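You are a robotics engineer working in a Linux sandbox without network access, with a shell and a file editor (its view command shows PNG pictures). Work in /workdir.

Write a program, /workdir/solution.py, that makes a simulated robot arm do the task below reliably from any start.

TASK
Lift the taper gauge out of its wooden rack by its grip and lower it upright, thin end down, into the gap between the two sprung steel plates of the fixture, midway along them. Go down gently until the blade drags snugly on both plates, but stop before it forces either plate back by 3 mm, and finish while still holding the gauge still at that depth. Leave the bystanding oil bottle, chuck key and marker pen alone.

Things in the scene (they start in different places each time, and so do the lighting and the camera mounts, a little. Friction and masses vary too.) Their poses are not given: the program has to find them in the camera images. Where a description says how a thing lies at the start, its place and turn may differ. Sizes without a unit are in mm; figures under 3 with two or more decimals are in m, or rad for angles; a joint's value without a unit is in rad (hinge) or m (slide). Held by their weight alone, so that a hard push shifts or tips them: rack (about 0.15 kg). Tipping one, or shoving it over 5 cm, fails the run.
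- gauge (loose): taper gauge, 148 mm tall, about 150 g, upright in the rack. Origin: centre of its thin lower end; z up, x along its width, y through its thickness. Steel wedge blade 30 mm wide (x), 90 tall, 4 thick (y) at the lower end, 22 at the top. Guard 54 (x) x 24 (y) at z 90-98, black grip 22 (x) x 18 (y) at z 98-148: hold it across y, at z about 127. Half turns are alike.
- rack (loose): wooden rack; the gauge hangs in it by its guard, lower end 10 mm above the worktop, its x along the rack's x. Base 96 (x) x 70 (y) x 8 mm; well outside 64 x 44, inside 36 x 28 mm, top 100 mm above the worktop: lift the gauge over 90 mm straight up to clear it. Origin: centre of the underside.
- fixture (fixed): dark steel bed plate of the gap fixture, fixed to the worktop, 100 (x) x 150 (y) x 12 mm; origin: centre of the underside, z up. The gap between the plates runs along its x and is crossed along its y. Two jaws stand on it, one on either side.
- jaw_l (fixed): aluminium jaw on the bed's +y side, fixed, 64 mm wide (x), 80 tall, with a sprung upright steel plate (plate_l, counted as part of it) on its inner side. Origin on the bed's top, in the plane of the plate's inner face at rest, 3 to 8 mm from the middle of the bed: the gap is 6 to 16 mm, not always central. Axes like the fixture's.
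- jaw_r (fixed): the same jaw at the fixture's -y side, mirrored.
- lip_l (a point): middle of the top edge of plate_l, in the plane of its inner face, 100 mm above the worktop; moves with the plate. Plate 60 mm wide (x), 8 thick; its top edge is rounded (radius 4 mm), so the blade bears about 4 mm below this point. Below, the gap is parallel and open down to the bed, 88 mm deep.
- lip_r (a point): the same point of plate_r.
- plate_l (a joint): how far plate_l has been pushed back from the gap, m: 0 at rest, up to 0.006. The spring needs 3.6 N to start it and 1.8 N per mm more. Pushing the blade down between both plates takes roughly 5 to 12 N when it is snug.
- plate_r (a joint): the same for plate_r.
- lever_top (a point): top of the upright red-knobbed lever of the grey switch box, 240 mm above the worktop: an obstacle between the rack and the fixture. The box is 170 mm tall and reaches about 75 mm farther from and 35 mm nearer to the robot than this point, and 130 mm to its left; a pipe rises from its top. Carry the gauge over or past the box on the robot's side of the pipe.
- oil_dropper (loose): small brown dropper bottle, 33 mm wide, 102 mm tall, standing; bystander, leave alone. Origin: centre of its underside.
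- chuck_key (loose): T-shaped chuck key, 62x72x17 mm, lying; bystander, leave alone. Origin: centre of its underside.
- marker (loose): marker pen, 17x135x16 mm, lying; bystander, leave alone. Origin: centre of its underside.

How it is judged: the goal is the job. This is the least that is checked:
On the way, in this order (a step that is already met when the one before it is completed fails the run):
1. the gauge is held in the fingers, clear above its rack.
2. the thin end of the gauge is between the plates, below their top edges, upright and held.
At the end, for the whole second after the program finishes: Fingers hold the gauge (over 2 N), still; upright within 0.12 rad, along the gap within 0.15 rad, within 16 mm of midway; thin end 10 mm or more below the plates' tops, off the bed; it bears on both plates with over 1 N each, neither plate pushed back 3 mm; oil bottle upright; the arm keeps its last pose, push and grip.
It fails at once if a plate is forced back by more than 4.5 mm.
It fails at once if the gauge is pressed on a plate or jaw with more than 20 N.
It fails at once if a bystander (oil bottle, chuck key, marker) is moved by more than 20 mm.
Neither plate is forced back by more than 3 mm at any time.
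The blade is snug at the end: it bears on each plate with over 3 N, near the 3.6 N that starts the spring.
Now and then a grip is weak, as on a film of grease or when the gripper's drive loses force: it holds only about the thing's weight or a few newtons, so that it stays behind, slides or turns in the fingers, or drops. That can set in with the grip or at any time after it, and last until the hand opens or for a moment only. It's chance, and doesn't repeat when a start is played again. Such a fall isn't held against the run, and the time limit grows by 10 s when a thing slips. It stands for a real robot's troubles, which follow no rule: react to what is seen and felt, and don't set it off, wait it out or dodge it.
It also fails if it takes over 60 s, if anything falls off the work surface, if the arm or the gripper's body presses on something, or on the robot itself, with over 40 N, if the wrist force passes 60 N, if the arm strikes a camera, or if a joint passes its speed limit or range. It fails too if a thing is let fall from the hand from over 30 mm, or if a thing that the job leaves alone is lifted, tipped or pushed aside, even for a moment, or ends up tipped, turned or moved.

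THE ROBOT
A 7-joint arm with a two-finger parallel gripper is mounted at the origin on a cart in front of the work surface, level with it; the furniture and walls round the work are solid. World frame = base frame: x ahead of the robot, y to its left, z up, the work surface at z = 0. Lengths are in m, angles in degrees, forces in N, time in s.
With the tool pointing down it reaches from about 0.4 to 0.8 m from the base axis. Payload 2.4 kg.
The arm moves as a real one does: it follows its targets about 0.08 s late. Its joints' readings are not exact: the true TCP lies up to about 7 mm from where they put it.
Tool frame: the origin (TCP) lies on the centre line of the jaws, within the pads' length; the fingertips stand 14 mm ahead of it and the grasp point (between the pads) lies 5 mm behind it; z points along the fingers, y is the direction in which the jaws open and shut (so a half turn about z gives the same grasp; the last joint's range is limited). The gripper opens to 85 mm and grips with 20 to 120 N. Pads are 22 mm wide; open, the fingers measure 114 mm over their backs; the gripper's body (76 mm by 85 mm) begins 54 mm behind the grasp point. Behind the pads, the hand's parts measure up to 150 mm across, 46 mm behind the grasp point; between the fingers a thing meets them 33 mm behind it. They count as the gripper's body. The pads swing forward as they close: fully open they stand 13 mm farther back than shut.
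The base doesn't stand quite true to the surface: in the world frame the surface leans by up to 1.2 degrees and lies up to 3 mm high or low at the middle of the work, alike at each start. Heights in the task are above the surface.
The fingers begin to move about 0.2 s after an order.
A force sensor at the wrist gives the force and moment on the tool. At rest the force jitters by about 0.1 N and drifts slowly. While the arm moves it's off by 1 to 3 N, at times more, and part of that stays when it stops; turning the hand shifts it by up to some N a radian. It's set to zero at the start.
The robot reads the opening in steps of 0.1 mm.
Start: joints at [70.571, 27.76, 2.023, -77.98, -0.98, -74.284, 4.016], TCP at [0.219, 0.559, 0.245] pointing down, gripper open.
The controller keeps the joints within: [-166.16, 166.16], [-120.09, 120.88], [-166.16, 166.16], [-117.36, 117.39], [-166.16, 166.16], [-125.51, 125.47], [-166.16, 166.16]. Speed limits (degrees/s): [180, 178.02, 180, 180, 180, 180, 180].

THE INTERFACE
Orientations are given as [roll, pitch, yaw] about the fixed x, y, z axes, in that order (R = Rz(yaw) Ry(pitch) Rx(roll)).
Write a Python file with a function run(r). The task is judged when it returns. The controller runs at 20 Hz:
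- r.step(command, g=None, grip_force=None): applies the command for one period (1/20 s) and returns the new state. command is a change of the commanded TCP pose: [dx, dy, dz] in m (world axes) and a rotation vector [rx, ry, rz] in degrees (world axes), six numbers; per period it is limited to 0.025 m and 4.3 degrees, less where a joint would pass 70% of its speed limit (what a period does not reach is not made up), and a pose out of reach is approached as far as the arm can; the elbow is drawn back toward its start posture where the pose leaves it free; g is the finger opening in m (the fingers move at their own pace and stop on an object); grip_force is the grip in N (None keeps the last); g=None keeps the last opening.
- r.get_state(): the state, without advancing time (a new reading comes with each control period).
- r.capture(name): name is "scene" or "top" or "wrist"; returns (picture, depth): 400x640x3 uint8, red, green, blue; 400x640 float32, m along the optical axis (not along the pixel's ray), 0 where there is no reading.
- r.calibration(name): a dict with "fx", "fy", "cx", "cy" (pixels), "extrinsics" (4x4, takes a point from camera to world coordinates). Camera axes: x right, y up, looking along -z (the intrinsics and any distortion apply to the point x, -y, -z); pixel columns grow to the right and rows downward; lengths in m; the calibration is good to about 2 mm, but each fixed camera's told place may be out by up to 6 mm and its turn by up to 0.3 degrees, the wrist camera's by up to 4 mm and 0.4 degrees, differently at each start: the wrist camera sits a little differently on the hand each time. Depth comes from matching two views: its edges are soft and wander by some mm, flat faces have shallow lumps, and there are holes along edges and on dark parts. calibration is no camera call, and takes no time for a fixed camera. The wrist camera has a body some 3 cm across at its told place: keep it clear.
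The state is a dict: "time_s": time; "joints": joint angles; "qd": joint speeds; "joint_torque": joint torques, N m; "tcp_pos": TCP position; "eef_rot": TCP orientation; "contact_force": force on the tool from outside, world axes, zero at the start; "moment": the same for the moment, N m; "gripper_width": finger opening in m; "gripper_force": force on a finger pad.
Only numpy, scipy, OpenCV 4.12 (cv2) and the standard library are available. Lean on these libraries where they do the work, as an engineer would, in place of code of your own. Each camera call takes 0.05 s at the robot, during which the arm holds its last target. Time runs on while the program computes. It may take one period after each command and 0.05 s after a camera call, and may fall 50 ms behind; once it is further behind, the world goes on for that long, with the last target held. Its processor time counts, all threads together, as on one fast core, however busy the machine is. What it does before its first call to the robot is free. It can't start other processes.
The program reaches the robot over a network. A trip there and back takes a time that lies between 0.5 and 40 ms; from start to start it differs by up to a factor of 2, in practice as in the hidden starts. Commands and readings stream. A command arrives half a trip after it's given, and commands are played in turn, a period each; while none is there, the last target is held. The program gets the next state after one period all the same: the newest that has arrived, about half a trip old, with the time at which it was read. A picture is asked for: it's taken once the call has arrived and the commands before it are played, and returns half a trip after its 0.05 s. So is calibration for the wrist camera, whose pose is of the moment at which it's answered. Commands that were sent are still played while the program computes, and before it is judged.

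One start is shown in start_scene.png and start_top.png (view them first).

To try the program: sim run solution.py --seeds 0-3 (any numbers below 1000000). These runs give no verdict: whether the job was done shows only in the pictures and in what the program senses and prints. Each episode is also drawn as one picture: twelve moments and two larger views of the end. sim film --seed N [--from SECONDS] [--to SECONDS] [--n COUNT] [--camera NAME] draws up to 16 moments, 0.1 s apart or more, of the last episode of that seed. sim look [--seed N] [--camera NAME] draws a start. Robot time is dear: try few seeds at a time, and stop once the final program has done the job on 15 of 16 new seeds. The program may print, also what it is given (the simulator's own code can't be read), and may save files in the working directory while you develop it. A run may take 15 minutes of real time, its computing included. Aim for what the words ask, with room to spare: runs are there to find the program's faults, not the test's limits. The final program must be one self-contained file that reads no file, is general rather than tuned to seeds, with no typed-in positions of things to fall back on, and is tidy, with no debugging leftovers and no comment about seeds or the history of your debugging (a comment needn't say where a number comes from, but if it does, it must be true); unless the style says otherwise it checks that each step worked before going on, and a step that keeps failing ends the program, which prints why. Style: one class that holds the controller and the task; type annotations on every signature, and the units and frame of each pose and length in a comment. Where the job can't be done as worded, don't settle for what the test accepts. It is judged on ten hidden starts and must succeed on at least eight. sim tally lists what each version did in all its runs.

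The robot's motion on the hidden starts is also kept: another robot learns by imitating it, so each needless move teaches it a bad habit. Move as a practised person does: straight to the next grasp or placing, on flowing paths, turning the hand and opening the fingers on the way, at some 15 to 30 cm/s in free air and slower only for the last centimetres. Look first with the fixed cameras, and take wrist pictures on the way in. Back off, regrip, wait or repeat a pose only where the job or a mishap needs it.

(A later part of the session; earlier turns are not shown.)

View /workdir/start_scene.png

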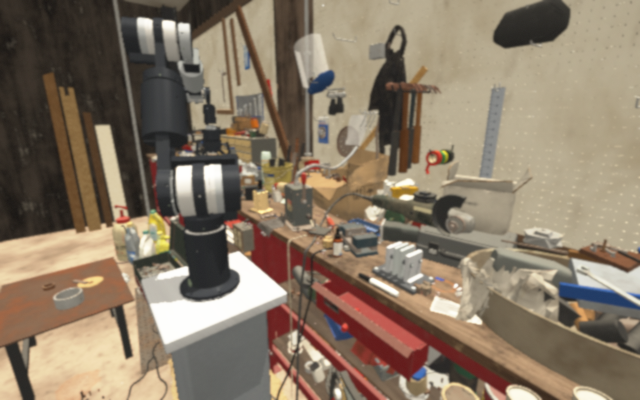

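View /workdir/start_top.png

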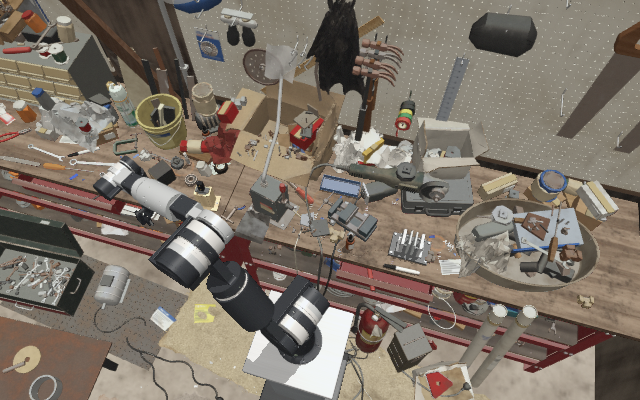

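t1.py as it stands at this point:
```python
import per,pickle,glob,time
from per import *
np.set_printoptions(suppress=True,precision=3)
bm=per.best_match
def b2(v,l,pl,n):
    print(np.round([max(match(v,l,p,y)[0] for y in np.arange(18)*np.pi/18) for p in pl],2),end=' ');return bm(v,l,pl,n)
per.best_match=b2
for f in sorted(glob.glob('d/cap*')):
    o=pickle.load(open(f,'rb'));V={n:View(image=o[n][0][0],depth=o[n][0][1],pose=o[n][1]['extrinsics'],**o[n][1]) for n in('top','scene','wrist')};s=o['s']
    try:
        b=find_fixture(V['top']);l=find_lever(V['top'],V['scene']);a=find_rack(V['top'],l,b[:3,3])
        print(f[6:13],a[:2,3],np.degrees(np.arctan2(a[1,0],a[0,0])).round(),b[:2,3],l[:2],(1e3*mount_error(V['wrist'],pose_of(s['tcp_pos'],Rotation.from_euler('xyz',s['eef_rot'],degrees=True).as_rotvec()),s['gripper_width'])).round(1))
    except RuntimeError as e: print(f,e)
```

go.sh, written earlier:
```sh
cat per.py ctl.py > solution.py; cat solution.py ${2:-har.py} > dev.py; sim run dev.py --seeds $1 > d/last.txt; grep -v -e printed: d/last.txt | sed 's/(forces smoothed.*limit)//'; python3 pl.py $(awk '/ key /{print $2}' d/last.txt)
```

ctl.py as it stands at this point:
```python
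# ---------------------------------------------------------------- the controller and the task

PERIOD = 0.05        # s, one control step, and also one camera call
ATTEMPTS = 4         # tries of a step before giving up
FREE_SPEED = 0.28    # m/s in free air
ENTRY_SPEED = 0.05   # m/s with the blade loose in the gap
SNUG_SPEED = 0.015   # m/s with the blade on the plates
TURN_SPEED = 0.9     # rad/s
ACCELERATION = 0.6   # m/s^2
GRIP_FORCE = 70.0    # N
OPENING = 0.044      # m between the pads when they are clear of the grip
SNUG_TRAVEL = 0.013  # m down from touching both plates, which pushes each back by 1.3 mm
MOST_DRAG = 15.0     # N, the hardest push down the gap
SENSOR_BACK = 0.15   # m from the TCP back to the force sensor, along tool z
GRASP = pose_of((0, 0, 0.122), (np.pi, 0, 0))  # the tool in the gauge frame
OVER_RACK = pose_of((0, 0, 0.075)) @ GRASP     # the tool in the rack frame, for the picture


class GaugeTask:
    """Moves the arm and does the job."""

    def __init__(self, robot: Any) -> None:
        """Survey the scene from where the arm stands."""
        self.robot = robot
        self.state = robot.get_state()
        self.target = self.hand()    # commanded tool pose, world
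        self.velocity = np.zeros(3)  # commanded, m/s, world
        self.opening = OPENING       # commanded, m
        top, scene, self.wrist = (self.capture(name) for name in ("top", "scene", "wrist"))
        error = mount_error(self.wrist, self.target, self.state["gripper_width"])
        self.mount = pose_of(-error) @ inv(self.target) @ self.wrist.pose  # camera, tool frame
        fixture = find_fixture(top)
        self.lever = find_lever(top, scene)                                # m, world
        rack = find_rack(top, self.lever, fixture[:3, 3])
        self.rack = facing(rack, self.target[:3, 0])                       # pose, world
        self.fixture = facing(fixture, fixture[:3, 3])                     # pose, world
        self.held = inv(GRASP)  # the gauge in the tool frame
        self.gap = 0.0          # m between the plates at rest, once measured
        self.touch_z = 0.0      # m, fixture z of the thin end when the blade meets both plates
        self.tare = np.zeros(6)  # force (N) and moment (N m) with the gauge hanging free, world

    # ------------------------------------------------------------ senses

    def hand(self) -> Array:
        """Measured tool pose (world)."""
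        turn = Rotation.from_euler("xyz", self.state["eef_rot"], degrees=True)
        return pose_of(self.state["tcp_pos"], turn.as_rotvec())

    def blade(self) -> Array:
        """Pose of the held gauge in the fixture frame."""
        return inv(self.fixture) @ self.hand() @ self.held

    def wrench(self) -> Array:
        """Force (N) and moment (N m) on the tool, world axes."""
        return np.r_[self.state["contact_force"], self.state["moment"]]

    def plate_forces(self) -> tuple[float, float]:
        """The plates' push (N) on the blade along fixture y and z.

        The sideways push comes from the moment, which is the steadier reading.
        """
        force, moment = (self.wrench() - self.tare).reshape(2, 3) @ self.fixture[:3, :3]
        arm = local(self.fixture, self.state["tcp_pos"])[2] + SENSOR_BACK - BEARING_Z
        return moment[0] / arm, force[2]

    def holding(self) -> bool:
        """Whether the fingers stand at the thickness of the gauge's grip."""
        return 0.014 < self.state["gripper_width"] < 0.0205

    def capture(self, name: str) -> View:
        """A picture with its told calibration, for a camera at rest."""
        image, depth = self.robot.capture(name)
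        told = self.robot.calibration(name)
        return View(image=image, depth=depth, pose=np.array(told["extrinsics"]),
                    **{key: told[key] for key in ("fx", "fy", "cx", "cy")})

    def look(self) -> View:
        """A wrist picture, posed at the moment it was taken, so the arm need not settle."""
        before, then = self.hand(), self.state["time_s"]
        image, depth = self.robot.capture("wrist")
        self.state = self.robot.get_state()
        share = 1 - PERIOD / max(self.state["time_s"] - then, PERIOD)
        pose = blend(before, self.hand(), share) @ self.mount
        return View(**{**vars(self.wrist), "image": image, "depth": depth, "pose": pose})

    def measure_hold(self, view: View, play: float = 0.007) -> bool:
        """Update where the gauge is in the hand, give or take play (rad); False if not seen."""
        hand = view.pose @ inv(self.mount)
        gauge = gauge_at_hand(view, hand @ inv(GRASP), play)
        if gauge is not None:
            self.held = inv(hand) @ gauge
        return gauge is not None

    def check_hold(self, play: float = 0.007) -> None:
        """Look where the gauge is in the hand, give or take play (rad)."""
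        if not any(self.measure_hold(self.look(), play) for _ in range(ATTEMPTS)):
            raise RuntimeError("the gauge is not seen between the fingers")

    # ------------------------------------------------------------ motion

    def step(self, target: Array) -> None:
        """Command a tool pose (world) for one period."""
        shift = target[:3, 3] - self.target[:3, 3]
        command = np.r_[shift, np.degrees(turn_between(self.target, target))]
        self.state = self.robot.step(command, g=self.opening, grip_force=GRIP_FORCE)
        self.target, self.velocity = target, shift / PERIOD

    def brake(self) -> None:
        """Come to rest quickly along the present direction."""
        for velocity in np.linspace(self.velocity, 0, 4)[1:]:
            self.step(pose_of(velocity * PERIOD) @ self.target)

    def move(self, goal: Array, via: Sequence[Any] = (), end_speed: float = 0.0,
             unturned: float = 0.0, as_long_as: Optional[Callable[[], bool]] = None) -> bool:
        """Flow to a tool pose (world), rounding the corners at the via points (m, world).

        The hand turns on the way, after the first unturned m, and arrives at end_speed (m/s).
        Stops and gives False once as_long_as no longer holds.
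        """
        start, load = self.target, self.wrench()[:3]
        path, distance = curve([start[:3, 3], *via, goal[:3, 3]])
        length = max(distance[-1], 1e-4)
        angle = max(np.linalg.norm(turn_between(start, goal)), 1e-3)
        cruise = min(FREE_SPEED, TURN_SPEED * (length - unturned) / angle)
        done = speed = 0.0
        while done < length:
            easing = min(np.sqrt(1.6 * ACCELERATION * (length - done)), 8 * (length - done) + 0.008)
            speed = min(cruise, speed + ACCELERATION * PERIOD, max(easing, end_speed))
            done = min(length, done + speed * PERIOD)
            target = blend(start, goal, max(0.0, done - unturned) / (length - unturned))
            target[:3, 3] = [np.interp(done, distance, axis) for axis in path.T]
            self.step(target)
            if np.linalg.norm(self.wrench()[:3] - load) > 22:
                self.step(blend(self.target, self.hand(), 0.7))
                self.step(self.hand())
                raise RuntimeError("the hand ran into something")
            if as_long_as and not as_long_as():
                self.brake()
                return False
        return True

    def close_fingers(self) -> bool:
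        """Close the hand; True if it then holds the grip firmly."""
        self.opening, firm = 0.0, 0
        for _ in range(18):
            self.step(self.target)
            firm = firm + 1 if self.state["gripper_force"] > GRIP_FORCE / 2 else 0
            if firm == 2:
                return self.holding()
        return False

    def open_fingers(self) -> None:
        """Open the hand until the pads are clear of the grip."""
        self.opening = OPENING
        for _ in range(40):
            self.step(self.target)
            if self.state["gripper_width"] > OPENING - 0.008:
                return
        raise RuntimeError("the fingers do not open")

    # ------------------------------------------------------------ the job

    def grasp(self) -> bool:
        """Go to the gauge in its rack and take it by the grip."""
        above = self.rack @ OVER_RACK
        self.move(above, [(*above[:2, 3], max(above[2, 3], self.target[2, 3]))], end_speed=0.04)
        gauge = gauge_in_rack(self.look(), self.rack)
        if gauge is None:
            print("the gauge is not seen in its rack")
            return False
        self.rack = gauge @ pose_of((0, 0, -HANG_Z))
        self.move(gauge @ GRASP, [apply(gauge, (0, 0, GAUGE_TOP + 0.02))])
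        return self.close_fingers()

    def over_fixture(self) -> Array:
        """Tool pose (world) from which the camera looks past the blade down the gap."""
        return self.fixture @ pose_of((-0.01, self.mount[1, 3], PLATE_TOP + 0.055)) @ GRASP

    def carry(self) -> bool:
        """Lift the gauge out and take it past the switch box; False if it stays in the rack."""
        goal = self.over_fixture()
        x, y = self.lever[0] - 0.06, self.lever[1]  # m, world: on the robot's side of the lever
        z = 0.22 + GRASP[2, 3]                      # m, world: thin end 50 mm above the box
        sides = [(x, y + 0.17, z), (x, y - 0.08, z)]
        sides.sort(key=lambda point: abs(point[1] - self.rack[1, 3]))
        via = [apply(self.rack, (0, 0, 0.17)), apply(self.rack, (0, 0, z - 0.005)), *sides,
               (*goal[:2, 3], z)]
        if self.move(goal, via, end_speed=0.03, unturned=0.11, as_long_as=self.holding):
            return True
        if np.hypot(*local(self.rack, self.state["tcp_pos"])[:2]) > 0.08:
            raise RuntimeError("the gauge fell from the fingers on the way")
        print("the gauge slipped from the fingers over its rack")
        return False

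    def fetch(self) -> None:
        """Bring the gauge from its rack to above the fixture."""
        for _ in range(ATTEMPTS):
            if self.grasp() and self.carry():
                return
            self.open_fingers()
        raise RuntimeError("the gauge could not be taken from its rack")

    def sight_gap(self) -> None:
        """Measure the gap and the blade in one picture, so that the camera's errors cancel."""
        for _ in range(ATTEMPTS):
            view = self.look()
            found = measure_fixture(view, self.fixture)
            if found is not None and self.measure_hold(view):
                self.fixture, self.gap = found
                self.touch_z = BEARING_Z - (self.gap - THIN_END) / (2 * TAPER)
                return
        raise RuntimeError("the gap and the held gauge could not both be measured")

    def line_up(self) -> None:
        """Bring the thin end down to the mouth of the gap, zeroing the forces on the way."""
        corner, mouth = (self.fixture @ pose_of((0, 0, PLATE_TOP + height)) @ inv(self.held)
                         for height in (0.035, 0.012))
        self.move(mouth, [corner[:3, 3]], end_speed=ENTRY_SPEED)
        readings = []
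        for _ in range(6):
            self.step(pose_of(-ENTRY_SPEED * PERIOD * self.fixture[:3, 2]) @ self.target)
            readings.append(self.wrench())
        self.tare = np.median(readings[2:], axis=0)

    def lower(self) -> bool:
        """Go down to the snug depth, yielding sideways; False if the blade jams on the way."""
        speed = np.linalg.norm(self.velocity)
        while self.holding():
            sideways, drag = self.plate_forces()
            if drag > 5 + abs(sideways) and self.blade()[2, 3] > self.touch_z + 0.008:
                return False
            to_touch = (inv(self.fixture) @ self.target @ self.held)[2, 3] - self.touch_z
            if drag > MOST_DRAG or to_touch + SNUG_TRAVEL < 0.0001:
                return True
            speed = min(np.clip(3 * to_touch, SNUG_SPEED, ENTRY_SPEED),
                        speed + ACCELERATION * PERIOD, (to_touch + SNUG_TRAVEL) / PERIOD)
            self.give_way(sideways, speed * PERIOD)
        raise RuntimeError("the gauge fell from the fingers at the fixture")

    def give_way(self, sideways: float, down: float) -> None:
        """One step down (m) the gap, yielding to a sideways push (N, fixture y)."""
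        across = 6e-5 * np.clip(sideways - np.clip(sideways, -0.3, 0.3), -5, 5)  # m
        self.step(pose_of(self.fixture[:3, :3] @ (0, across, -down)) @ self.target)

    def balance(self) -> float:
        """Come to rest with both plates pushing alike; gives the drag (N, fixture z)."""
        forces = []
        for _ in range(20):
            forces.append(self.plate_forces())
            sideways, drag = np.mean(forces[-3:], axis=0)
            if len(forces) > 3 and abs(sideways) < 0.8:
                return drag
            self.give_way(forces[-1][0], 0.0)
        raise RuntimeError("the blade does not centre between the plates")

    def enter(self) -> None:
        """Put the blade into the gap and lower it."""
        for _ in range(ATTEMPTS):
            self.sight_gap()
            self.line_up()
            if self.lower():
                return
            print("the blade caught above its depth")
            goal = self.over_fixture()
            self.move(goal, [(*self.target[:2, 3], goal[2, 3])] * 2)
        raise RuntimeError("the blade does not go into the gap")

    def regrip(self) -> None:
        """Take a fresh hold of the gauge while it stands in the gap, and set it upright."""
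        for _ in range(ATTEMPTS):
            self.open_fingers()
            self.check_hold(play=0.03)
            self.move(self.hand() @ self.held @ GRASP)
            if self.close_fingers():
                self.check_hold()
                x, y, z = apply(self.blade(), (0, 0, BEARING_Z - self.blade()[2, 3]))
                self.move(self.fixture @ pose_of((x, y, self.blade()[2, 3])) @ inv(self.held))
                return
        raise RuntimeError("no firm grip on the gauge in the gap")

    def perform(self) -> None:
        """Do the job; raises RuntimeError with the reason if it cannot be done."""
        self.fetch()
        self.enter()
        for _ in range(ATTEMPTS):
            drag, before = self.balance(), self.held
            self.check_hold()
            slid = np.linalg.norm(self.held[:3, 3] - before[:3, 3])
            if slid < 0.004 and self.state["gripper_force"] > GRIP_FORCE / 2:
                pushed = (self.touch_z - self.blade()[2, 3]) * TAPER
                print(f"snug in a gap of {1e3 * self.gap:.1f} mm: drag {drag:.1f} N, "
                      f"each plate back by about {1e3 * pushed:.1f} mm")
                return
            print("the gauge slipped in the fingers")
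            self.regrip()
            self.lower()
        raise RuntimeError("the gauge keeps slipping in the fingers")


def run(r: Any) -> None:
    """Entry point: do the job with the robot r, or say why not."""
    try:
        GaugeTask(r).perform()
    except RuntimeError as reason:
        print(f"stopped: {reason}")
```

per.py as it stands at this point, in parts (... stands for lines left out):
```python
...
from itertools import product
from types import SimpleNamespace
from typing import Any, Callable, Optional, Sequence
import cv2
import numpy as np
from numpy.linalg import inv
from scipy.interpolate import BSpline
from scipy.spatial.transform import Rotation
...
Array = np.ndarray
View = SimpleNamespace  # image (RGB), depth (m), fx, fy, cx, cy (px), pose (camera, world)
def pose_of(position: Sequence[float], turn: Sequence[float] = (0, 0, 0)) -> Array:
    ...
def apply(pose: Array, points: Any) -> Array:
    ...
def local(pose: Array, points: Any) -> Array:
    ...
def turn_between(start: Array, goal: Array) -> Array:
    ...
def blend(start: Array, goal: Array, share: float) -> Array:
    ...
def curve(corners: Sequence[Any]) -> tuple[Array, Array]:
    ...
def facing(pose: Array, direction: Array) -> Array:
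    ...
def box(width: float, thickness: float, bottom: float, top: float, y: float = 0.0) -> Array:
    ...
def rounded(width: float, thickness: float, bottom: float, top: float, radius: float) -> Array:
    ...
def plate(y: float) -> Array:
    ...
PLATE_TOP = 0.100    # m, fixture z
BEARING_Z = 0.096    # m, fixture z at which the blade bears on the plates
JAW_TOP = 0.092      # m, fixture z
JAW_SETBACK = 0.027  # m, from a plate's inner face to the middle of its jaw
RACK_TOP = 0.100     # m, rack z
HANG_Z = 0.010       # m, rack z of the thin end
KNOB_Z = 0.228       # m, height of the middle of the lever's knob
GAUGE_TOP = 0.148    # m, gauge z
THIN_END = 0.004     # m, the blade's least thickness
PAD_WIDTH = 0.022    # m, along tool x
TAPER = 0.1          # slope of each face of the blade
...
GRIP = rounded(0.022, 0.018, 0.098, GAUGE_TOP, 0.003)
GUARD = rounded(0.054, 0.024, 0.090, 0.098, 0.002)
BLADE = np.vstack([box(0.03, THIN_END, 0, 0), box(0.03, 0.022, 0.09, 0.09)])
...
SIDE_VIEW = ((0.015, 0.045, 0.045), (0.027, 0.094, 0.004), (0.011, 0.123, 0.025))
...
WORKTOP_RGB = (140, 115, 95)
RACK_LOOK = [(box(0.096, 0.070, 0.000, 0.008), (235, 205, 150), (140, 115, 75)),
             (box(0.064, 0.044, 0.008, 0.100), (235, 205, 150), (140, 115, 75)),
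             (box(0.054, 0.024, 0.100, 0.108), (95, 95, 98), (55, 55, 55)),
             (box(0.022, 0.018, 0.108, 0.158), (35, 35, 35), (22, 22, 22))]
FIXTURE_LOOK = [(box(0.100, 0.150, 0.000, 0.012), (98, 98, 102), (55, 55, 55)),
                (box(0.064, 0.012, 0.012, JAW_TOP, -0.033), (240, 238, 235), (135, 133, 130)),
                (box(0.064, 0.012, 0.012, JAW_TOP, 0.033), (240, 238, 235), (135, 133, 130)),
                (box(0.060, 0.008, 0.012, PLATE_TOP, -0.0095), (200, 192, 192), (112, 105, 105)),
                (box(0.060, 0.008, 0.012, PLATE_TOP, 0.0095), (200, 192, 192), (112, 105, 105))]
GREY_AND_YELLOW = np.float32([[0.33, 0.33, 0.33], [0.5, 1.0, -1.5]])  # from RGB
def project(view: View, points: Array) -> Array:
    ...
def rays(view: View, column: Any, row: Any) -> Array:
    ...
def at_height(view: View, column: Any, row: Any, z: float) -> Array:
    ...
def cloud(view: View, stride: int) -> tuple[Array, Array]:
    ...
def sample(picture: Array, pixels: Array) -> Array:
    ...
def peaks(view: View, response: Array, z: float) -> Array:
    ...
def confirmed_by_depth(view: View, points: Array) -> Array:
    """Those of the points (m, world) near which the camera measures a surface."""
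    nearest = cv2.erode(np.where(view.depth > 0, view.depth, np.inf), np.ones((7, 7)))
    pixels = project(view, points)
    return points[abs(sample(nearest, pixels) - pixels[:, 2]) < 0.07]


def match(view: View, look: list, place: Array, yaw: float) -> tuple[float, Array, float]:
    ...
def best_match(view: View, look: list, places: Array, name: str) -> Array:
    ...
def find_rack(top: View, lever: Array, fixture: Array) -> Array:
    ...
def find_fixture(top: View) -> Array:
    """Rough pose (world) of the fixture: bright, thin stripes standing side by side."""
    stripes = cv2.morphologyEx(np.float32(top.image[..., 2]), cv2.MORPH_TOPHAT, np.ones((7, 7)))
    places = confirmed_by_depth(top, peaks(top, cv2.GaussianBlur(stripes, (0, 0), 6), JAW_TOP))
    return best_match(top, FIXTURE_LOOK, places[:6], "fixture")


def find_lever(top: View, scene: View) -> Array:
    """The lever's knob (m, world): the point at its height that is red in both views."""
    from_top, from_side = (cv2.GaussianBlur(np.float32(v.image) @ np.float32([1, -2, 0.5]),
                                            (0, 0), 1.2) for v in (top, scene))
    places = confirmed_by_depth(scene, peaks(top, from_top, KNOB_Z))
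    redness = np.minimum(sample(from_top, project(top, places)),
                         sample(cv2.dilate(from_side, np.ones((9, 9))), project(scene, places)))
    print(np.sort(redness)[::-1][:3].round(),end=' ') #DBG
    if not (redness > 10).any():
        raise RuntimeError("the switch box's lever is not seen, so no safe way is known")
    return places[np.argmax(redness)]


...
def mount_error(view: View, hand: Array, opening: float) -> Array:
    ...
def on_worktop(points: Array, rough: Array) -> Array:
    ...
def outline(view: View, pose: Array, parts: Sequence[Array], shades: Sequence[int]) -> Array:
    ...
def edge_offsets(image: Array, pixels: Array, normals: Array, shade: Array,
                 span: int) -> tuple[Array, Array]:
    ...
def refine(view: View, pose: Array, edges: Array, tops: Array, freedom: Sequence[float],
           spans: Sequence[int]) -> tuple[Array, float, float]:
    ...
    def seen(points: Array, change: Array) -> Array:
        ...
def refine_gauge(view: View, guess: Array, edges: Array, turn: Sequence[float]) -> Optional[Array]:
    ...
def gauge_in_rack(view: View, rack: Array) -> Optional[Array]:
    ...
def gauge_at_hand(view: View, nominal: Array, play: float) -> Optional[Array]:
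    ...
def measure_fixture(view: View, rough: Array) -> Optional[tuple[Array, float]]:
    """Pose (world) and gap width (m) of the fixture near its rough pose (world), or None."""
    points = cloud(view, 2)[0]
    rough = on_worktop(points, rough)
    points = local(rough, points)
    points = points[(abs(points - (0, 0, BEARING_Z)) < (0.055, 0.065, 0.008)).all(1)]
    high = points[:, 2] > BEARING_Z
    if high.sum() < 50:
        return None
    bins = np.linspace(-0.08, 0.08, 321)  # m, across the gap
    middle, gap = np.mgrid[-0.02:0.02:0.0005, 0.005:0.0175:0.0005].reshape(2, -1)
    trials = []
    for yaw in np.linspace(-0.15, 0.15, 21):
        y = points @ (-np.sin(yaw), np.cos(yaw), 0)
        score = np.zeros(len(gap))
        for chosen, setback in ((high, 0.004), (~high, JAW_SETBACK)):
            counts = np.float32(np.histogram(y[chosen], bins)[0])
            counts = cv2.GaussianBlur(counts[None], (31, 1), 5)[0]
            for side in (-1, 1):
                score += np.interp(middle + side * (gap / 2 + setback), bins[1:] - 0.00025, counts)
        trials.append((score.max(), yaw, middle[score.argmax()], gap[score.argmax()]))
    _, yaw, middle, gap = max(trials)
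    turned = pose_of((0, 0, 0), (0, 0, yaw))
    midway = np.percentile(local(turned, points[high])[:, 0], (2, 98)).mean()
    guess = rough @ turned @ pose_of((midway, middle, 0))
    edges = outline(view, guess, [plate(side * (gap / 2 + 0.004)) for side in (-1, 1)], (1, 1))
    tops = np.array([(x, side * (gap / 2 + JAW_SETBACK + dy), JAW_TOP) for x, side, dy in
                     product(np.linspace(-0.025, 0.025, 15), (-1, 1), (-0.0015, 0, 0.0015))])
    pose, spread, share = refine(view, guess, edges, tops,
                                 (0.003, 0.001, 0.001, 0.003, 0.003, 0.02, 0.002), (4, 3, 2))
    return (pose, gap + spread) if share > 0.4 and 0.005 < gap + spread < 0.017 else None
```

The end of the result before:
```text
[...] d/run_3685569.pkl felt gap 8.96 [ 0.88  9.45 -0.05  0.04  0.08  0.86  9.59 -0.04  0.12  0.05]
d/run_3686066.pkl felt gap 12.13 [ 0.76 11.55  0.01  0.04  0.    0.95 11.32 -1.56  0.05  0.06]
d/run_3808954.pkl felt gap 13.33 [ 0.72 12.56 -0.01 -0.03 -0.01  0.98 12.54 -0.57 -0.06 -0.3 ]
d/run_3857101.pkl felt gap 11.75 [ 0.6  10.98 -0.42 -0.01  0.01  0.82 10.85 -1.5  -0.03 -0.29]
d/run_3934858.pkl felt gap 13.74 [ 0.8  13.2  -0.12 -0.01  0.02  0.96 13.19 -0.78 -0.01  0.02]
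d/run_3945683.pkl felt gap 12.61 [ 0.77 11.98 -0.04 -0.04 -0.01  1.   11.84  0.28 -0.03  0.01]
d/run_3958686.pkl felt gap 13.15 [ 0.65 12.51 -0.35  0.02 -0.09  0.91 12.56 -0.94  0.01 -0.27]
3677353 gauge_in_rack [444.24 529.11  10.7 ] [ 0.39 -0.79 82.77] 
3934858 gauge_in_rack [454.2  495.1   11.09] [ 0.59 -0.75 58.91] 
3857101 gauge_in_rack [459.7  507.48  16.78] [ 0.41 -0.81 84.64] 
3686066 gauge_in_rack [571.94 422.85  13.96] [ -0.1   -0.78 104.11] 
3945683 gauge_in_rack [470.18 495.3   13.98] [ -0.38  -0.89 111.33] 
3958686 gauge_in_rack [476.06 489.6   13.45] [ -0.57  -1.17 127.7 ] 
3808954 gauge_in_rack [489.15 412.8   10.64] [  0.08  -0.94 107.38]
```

```bash
cd /workdir; python3 - <<'E'
s=open('ctl.py').read()
s=s.replace("SNUG_TRAVEL = 0.013  # m down from touching both plates, which pushes each back by 1.3 mm","SNUG_TRAVEL = 0.012  # m down from feeling both plates, which pushes each back by 1.2 mm\nLEAST_DRAG = 2.0     # N, more than this means that the blade is on both plates")
a=s.index("    def lower(");b=s.index("    def give_way")
s=s[:a]+'''    def lower(self) -> bool:
        """Go down to the snug depth, yielding sideways; False if the blade jams on the way.

        The depth counts from where the drag sets in, kept near to what the gap's width predicts.
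        """
        speed = np.linalg.norm(self.velocity)
        while self.holding():
            sideways, drag = self.plate_forces()
            early = self.blade()[2, 3] - self.touch_z
            if drag > 5 + abs(sideways) and early > 0.008:
                return False
            if self.felt_z is None and drag > LEAST_DRAG + 0.7 * abs(sideways) and early < 0.002:
                self.felt_z = self.touch_z + max(early, -0.005)
            z = (inv(self.fixture) @ self.target @ self.held)[2, 3]
            left = z - (self.felt_z or self.touch_z - 0.003) + SNUG_TRAVEL
            if drag > MOST_DRAG or left < 0.0001:
                return True
            speed = min(np.clip(3 * (left - SNUG_TRAVEL), SNUG_SPEED, ENTRY_SPEED),
                        speed + ACCELERATION * PERIOD, left / PERIOD)
            self.give_way(sideways, speed * PERIOD)
        raise RuntimeError("the gauge fell from the fingers at the fixture")

'''+s[b:]
a=s.index("        self.held = inv(GRASP)");b=s.index("    # ------------------------------------------------------------ senses")
s=s[:a]+'''        self.held = inv(GRASP)   # pose of the gauge, tool frame
        self.tare = np.zeros(6)  # force (N) and moment (N m) with the gauge hanging free, world
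        self.gap = 0.0           # m between the plates at rest, once measured
        self.touch_z = 0.0       # m, fixture z of the thin end when the blade fills the gap
        self.felt_z: Optional[float] = None  # m, fixture z of the thin end when the drag set in

'''+s[b:]
s=s.replace("self.move(gauge @ GRASP, [apply(gauge, (0, 0, GAUGE_TOP + 0.02))])","self.move(gauge @ GRASP, [apply(gauge, (0, 0, GAUGE_TOP + 0.02))], end_speed=0.04)")
a=s.index("    def regrip(");b=s.index("def run(")
s=s[:a]+'''    def regrip(self) -> None:
        """Take a fresh hold of the gauge while it stands in the gap, and set it upright."""
        for _ in range(ATTEMPTS):
            self.open_fingers()
            self.measure_hold(self.look(), play=0.03)
            self.move(self.hand() @ self.held @ GRASP, end_speed=0.02)
            if self.close_fingers():
                break
        else:
            raise RuntimeError("no firm grip on the gauge in the gap")
        self.check_hold()
        blade = self.blade()
        x, y, _ = apply(blade, (0, 0, BEARING_Z - blade[2, 3]))  # m, fixture: where it bears
        self.move(self.fixture @ pose_of((x, y, blade[2, 3])) @ inv(self.held))

    def slipped(self) -> bool:
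        """Look whether the gauge has moved in the fingers, and feel whether they still grip."""
        before = self.held
        self.check_hold()
        slid = np.linalg.norm(apply(self.held, GRASP[:3, 3]) - apply(before, GRASP[:3, 3]))
        swung = np.linalg.norm(turn_between(before, self.held))
        return slid > 0.004 or swung > 0.06 or self.state["gripper_force"] < GRIP_FORCE / 2

    def confirm(self, drag: float) -> None:
        """Check the gauge's last pose and the drag (N, fixture z), and report them."""
        blade = self.blade()
        pushed = (self.touch_z - blade[2, 3]) * TAPER  # m, each plate along fixture y
        turn = np.linalg.norm(turn_between(np.eye(4), blade))
        summary = (f"gap {1e3 * self.gap:.1f} mm, drag {drag:.1f} N, plates back about "
                   f"{1e3 * pushed:.1f} mm, {1e3 * blade[0, 3]:.1f} mm from midway, "
                   f"{turn:.3f} rad from square")
        if drag < LEAST_DRAG or not 0.0003 < pushed < 0.0025 or turn > 0.1:
            raise RuntimeError(f"the gauge does not sit as it should ({summary})")
        print(f"the gauge is snug ({summary})")

    def perform(self) -> None:
        """Do the job; raises RuntimeError with the reason if it cannot be done."""
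        self.fetch()
        self.enter()
        for _ in range(ATTEMPTS):
            drag = self.balance()
            if not self.slipped():
                self.confirm(drag)
                return
            print("the gauge slipped in the fingers")
            self.regrip()
            if not self.lower():
                raise RuntimeError("the blade jams in the gap after the fresh grip")
        raise RuntimeError("the gauge keeps slipping in the fingers")


'''+s[b:]
open('ctl.py','w').write(s)
s=open('per.py').read()
s=s.replace("    print(np.sort(redness)[::-1][:3].round(),end=' ') #DBG","    q=project(scene,places);print(np.c_[redness,places[:,:2],sample(cv2.erode(np.where(scene.depth > 0, scene.depth, np.inf), np.ones((7, 7))),q)-q[:,2]][redness>-20].round(3).tolist(),end=' ') #DBG")
s=s.replace("if share > 0.4 and 0.005","if share > 0.3 and 0.005")
open('per.py','w').write(s)
E
python3 t1.py | grep -o '\[\[.*\]\]'
```

```text
[[44.815, 0.448, 0.188, 0.006]]
[[43.183, 0.447, 0.192, 0.004]]
[[42.39, 0.442, 0.19, 0.01]]
[[38.954, 0.448, 0.189, 0.004], [24.867, 0.64, 0.441, 0.051]]
[[39.683, 0.454, 0.199, 0.001]]
[[26.245, 0.457, 0.198, -0.005]]
[[40.412, 0.453, 0.194, -0.006]]
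[[42.732, 0.444, 0.2, 0.049]]
[[16.091, 0.461, 0.204, -0.014], [9.898, 0.654, 0.458, 0.059]]
[[18.024, 0.441, 0.205, 0.009]]
[[25.795, 0.443, 0.196, 0.008]]
[[33.125, 0.45, 0.195, 0.013]]
[[39.764, 0.449, 0.193, 0.01]]
[[41.357, 0.457, 0.198, -0.005]]
[[23.965, 0.452, 0.197, 0.005]]
[[41.021, 0.452, 0.191, 0.008]]
[[23.878, 0.438, 0.194, 0.035]]
[[29.785, 0.451, 0.205, 0.001], [12.567, 0.643, 0.455, 0.064]]
[[33.984, 0.451, 0.197, 0.001]]
[[23.646, 0.448, 0.2, -0.0]]
[[32.043, 0.443, 0.198, -0.003]]
[[42.981, 0.435, 0.192, 0.011]]
[[41.235, 0.444, 0.192, 0.018]]
[[48.05, 0.446, 0.204, 0.001]]
[[49.049, 0.448, 0.192, 0.005]]
[[39.343, 0.457, 0.197, -0.003]]
[[41.263, 0.445, 0.19, 0.015]]
[[41.24, 0.448, 0.201, 0.0]]
```

```bash
cd /workdir; python3 - <<'E'
s=open('per.py').read()
a=s.index("def find_lever");b=s.index("    places = confirmed_by_depth(scene")
s=s[:a]+'''def red_spots(view: View) -> Array:
    """How much redder each pixel is than its surroundings."""
    redness = cv2.GaussianBlur(np.float32(view.image) @ np.float32([1, -1.5, 0.5]), (0, 0), 1.2)
    return cv2.morphologyEx(redness, cv2.MORPH_TOPHAT, np.ones((11, 11)))


def find_lever(top: View, scene: View) -> Array:
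    """The lever's knob (m, world): the point at its height that is a red spot in both views."""
    from_top, from_side = red_spots(top), red_spots(scene)
'''+s[b:]
s=s.replace("[redness>-20]","[redness>8]").replace("redness > 10","redness > 20").replace("pixels[:, 2]) < 0.07]","pixels[:, 2]) < 0.08]")
open('per.py','w').write(s)
E
python3 t1.py | sed 's/\[[^][]*\]$//' | cut -c1-230; sed -i '/#DBG/d' per.py; sh go.sh 10-17
```

```text
[0.61 0.3  0.62 0.4  0.32 0.35] [[70.111, 0.448, 0.188, 0.006]] [0.61] 3634444 [0.452 0.474] 125.0 [ 0.474 -0.313] [0.448 0.188] 
[0.68 0.19 0.18 0.16 0.24 0.24] [[65.711, 0.451, 0.193, 0.001], [39.721, 0.643, 0.441, 0.078], [34.304, 0.801, -0.155, 0.029], [13.236, 0.798, -0.035, -0.034]] [0.73] 3675527 [0.437 0.503] 120.0 [ 0.508 -0.311] [0.451 0.193] 
[0.59 0.6  0.17 0.32 0.25 0.17] [[65.913, 0.441, 0.194, 0.008]] [0.69] 3677353 [0.447 0.525] 82.0 [ 0.511 -0.301] [0.441 0.194] 
[0.62 0.24 0.27 0.31 0.15 0.24] [[60.074, 0.451, 0.194, -0.001], [40.606, 0.641, 0.437, -0.065], [13.434, 0.797, -0.035, -0.016]] [0.72] 3685569 [0.436 0.443] 82.0 [ 0.461 -0.346] [0.451 0.194] 
[0.62 0.61 0.16 0.35 0.21 0.4 ] [[57.032, 0.458, 0.2, -0.003], [8.28, 0.679, 0.326, -0.051]] [0.61 0.61 0.6 ] 3686066 [0.582 0.426] 105.0 [ 0.49  -0.321] [0.458 0.2  ] 
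[0.6  0.58 0.19 0.33 0.24 0.4 ] [[54.286, 0.465, 0.201, -0.012]] [0.72 0.71] 3696133 [0.523 0.453] 70.0 [ 0.492 -0.32 ] [0.465 0.201] 
[0.63 0.13 0.27 0.14 0.26 0.25] [[62.528, 0.457, 0.195, -0.009], [13.218, 0.806, -0.033, -0.034]] [0.62] 3697468 [0.544 0.433] 83.0 [ 0.455 -0.341] [0.457 0.195] 
[0.65 0.66 0.17 0.14 0.28 0.27] [[62.925, 0.448, 0.201, 0.003], [15.627, 0.794, -0.022, -0.025], [8.306, 0.664, 0.322, -0.027]] [0.66] 3699447 [0.487 0.495] 72.0 [ 0.457 -0.292] [0.448 0.201] 
[0.57 0.2  0.31 0.17 0.23 0.36] [[52.027, 0.47, 0.207, -0.021], [35.784, 0.655, 0.454, 0.061]] [0.67] 3709462 [0.477 0.469] 62.0 [ 0.472 -0.319] [0.47  0.207] 
[0.6  0.11 0.33 0.23 0.21 0.2 ] [[48.647, 0.449, 0.208, -0.0], [8.068, 0.661, 0.326, -0.026]] [0.63] 3712566 [0.514 0.455] 58.0 [ 0.398 -0.31 ] [0.449 0.208] 
[0.58 0.58 0.25 0.29 0.34 0.15] [[49.295, 0.446, 0.201, 0.002], [11.114, 0.795, -0.029, -0.022]] [0.61] 3726423 [0.427 0.456] 100.0 [ 0.446 -0.349] [0.446 0.201] 
[0.67 0.68 0.24 0.23 0.27 0.36] [[59.775, 0.454, 0.196, 0.009]] [0.6] 3808954 [0.501 0.411] 105.0 [ 0.472 -0.327] [0.454 0.196] 
[0.72 0.72 0.22 0.28 0.3  0.17] [[59.69, 0.453, 0.195, 0.006], [35.302, 0.805, -0.151, 0.029]] [0.73] 3815607 [0.469 0.458] 90.0 [ 0.483 -0.282] [0.453 0.195] 
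[0.71 0.16 0.25 0.13 0.16 0.26] [[61.838, 0.46, 0.203, -0.011], [14.701, 0.809, -0.028, -0.036]] [0.59] 3838358 [0.551 0.423] 60.0 [ 0.48  -0.272] [0.46  0.203] 
[0.27 0.63 0.64 0.19 0.37 0.25] [[49.493, 0.456, 0.199, 0.002]] [0.63] 3857101 [0.467 0.507] 85.0 [ 0.484 -0.339] [0.456 0.199] 
[0.76 0.74 0.18 0.43 0.33 0.24] [[57.751, 0.456, 0.193, 0.004]] [0.63] 3865966 [0.471 0.513] 65.0 [ 0.458 -0.275] [0.456 0.193] 
[0.7  0.71 0.22 0.15 0.15 0.19] [[51.525, 0.447, 0.196, 0.012], [11.27, 0.795, -0.028, -0.022], [9.923, 0.66, 0.315, -0.014]] [0.6] 3880357 [0.46  0.506] 98.0 [ 0.443 -0.273] [0.447 0.196] 
[0.58 0.18 0.35 0.3  0.33 0.16] [[57.151, 0.456, 0.206, -0.002], [33.68, 0.644, 0.451, 0.066], [31.953, 0.8, -0.139, 0.02]] [0.67] 3884591 [0.528 0.434] 78.0 [ 0.478 -0.345] [0.456 0.206] 
[0.62 0.33 0.17 0.28 0.31 0.37] [[56.752, 0.456, 0.199, -0.003], [9.99, 0.584, 0.379, -0.075]] [0.77] 3889124 [0.472 0.447] 80.0 [ 0.488 -0.301] [0.456 0.199] 
[0.56 0.54 0.15 0.33 0.33 0.22] [[54.216, 0.452, 0.201, -0.004], [8.894, 0.663, 0.316, -0.027]] [0.53] 3898100 [0.504 0.416] 80.0 [ 0.469 -0.343] [0.452 0.201] 
[0.63 0.18 0.33 0.3  0.27 0.16] [[59.504, 0.447, 0.2, -0.007], [37.607, 0.635, 0.445, 0.064]] [0.6] 3909303 [0.545 0.427] 58.0 [ 0.508 -0.324] [0.447 0.2  ] 
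[0.57 0.33 0.3  0.26 0.14 0.4 ] [[61.013, 0.439, 0.193, 0.007], [40.341, 0.633, 0.441, 0.071], [15.355, 0.785, -0.03, -0.013]] [0.35 0.35] 3924053 [0.573 0.417] 53.0 [ 0.422 -0.381] [0.439 0.193] 
[0.6  0.62 0.23 0.22 0.22 0.2 ] [[61.831, 0.448, 0.193, 0.014], [14.361, 0.796, -0.035, -0.018], [13.319, 0.579, 0.374, -0.067]] [0.63 0.35] 3934858 [0.46  0.486] 58.0 [ 0.51  -0.335] [0.448 0.193] 
[0.73 0.74 0.24 0.24 0.26 0.32] [[71.986, 0.446, 0.204, 0.001], [14.342, 0.814, -0.021, -0.038]] [0.65] 3935775 [0.425 0.491] 92.0 [ 0.442 -0.257] [0.446 0.204] 
[0.68 0.67 0.16 0.24 0.21 0.16] [[69.637, 0.448, 0.192, 0.005], [16.63, 0.81, -0.034, -0.034], [8.465, 0.595, 0.157, 0.07], [12.384, 0.581, 0.377, -0.069]] [0.71 0.49] 3945683 [0.476 0.489] 110.0 [ 0.479 -0.254] [0.448 0.192] 
[0.65 0.64 0.12 0.18 0.2  0.27] [[59.661, 0.461, 0.198, -0.007], [14.218, 0.808, -0.031, -0.034], [8.155, 0.493, 0.299, -0.023]] [0.65 0.67] 3958686 [0.493 0.486] 127.0 [ 0.499 -0.324] [0.461 0.198] 
[0.66 0.12 0.19 0.25 0.03 0.23] [[62.327, 0.449, 0.191, 0.01], [14.637, 0.817, -0.036, -0.033], [12.58, 0.579, 0.374, -0.072], [11.078, 0.661, 0.309, -0.026]] [0.64 0.66] 3960437 [0.501 0.495] 108.0 [ 0.473 -0.363] [0.449 0.191] 
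[0.66 0.14 0.32 0.25 0.14 0.32] [[61.887, 0.453, 0.202, -0.003], [34.829, 0.798, -0.143, 0.015], [12.127, 0.799, -0.027, -0.041]] [0.64] 3989529 [0.555 0.435] 102.0 [ 0.48  -0.313] [0.453 0.202] 
seed 10: ran (11.96 s, 0.19 s of it while the program computed)
  peaks : {'wrist_N': 6.79, 'joint_speed': 0.3}
    key 3808954
    2.17 gauge_in_rack [493.9 412.6  10.4] [  0.1  -1.  107.4] share 0.98 cpu 0.012
    7.41 measure_fixture [ 483.2 -322.6  -12.2] [  1.5   0.2 -19.7] gap 12.57 share 0.83 cpu 0.014
    7.41 gauge_at_hand [ 0.4  0.6 -2.6] [ 0.2 -0.2 -0. ] share 0.98 cpu 0.018
    10.64 gauge_at_hand [ 0.2  0.6 -2.5] [ 0.2 -0.1 -0. ] share 0.93 cpu 0.020
    the gauge is snug (gap 12.6 mm, drag 7.1 N, plates back about 1.5 mm, 0.3 mm from midway, 0.002 rad from square)
seed 11: ran (12.35 s, 0.19 s of it while the program computed)
  peaks : {'wrist_N': 5.48, 'joint_speed': 0.29}
    key 3924053
    2.42 gauge_in_rack [579.7 421.4  10.7] [ 0.4 -0.7 56. ] share 0.86 cpu 0.009
    8.06 measure_fixture [ 439.2 -375.6  -14.5] [  1.    0.4 -26.4] gap 10.44 share 0.83 cpu 0.012
    8.06 gauge_at_hand [ 0.2 -0.6  0.2] [-0.2 -0.4  0. ] share 0.82 cpu 0.031
    11.04 gauge_at_hand [ 0.2 -0.6  0.2] [-0.2 -0.4 -0. ] share 0.77 cpu 0.018
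    the gauge is snug (gap 10.4 mm, drag 6.7 N, plates back about 1.3 mm, 0.2 mm from midway, 0.001 rad from square)
seed 12: ran (11.99 s, 0.19 s of it while the program computed)
  peaks : {'wrist_N': 6.81, 'joint_speed': 0.29}
    key 3889124
    2.02 gauge_in_rack [458.9 447.   15.4] [ 0.5 -0.9 83.5] share 0.99 cpu 0.013
    7.15 measure_fixture [ 496.9 -295.    -5.8] [  1.4   0.2 -17.9] gap 14.02 share 0.65 cpu 0.014
    7.15 gauge_at_hand [-0.4  0.1 -0.5] [-0.   0.1 -0.1] share 0.95 cpu 0.024
    10.68 gauge_at_hand [-0.7  0.1 -0.4] [-0.   0.2 -0. ] share 1.00 cpu 0.019
    the gauge is snug (gap 14.0 mm, drag 8.3 N, plates back about 1.7 mm, 0.2 mm from midway, 0.002 rad from square)
seed 13: ran (12.26 s, 0.22 s of it while the program computed)
  peaks : {'wrist_N': 7.47, 'joint_speed': 0.31}
    key 3696133
    2.23 gauge_in_rack [507.8 455.3  15. ] [ 0.3 -1.1 70.3] share 0.98 cpu 0.020
    7.51 measure_fixture [ 493.9 -314.2   -7.5] [  1.2  -0.2 -13.4] gap 15.55 share 0.80 cpu 0.017
    7.51 gauge_at_hand [-0.3 -0.4 -0.6] [-0.2  0.  -0. ] share 1.00 cpu 0.023
    10.94 gauge_at_hand [-0.6 -0.4 -0.4] [-0.2  0.2 -0. ] share 0.94 cpu 0.019
    the gauge is snug (gap 15.5 mm, drag 8.0 N, plates back about 1.3 mm, 0.4 mm from midway, 0.002 rad from square)
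seed 14: ran (11.16 s, 0.18 s of it while the program computed)
  peaks : {'wrist_N': 7.2, 'joint_speed': 0.28}
    key 3935775
    1.79 gauge_in_rack [421.4 483.9  13.7] [ 0.3 -1.  91.8] share 0.95 cpu 0.012
    6.87 measure_fixture [ 452.  -256.3   -8.4] [ 1.2 -0.7 20.8] gap 10.41 share 0.80 cpu 0.016
    6.87 gauge_at_hand [-0.1 -0.  -0.5] [-0.  0. -0.] share 0.99 cpu 0.029
    9.85 gauge_at_hand [ 0.2 -0.1 -0.7] [-0.1 -0.2  0. ] share 0.95 cpu 0.020
    the gauge is snug (gap 10.4 mm, drag 8.9 N, plates back about 1.5 mm, 0.5 mm from midway, 0.004 rad from square)
seed 15: ran (12.06 s, 0.19 s of it while the program computed)
  peaks : {'wrist_N': 6.66, 'joint_speed': 0.29}
    key 3898100
    2.17 gauge_in_rack [497.3 411.1  15.2] [ 0.5 -0.5 80.4] share 0.92 cpu 0.015
    7.46 measure_fixture [ 479.1 -338.4   -7.3] [  1.5   0.7 -26.2] gap 12.55 share 0.71 cpu 0.012
    7.46 gauge_at_hand [ 0.2 -0.1 -0.4] [-0.1 -0.1  0. ] share 0.99 cpu 0.016
    10.74 gauge_at_hand [ 0.3 -0.2 -0.3] [-0.2 -0.2 -0. ] share 0.91 cpu 0.025
    the gauge is snug (gap 12.5 mm, drag 7.5 N, plates back about 1.5 mm, 0.8 mm from midway, 0.003 rad from square)
seed 16: ran (12.03 s, 0.21 s of it while the program computed)
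  peaks : {'wrist_N': 7.37, 'joint_speed': 0.32}
    key 3960437
    2.08 gauge_in_rack [500.8 504.4  16.1] [ -0.2  -0.9 105.2] share 0.97 cpu 0.017
    7.65 measure_fixture [ 480.7 -349.6   -7.6] [ 1.1 -0.4 10. ] gap 10.49 share 0.84 cpu 0.012
    7.65 gauge_at_hand [-0.2 -0.3  0. ] [-0.1  0.2 -0.1] share 1.00 cpu 0.027
    10.72 gauge_at_hand [-0.3 -0.3 -0.1] [-0.1  0.2 -0. ] share 0.93 cpu 0.021
    the gauge is snug (gap 10.5 mm, drag 8.3 N, plates back about 1.5 mm, 0.5 mm from midway, 0.002 rad from square)
seed 17: ran (11.57 s, 0.17 s of it while the program computed)
  peaks : {'wrist_N': 8.16, 'joint_speed': 0.36}
    key 3726423
    1.91 gauge_in_rack [425.  458.8  14. ] [-0.2 -1.  99.4] share 0.98 cpu 0.015
    7.21 measure_fixture [ 465.9 -345.3  -10.2] [ 1.2 -0.1 -7.3] gap 10.08 share 0.67 cpu 0.015
    7.21 gauge_at_hand [ 0.3 -0.4  0. ] [-0.1 -0.2 -0. ] share 0.98 cpu 0.023
    10.26 gauge_at_hand [ 0.3 -0.5  0.1] [-0.2 -0.2  0. ] share 0.94 cpu 0.018
    the gauge is snug (gap 10.1 mm, drag 9.4 N, plates back about 1.3 mm, 0.9 mm from midway, 0.003 rad from square)
seed 10 drawn, picture: /workdir/pics/film_46_10.png
seed 11 drawn, picture: /workdir/pics/film_46_11.png
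seed 12 drawn, picture: /workdir/pics/film_46_12.png
seed 13 drawn, picture: /workdir/pics/film_46_13.png
seed 14 drawn, picture: /workdir/pics/film_46_14.png
seed 15 drawn, picture: /workdir/pics/film_46_15.png
seed 16 drawn, picture: /workdir/pics/film_46_16.png
seed 17 drawn, picture: /workdir/pics/film_46_17.png
8 run
```

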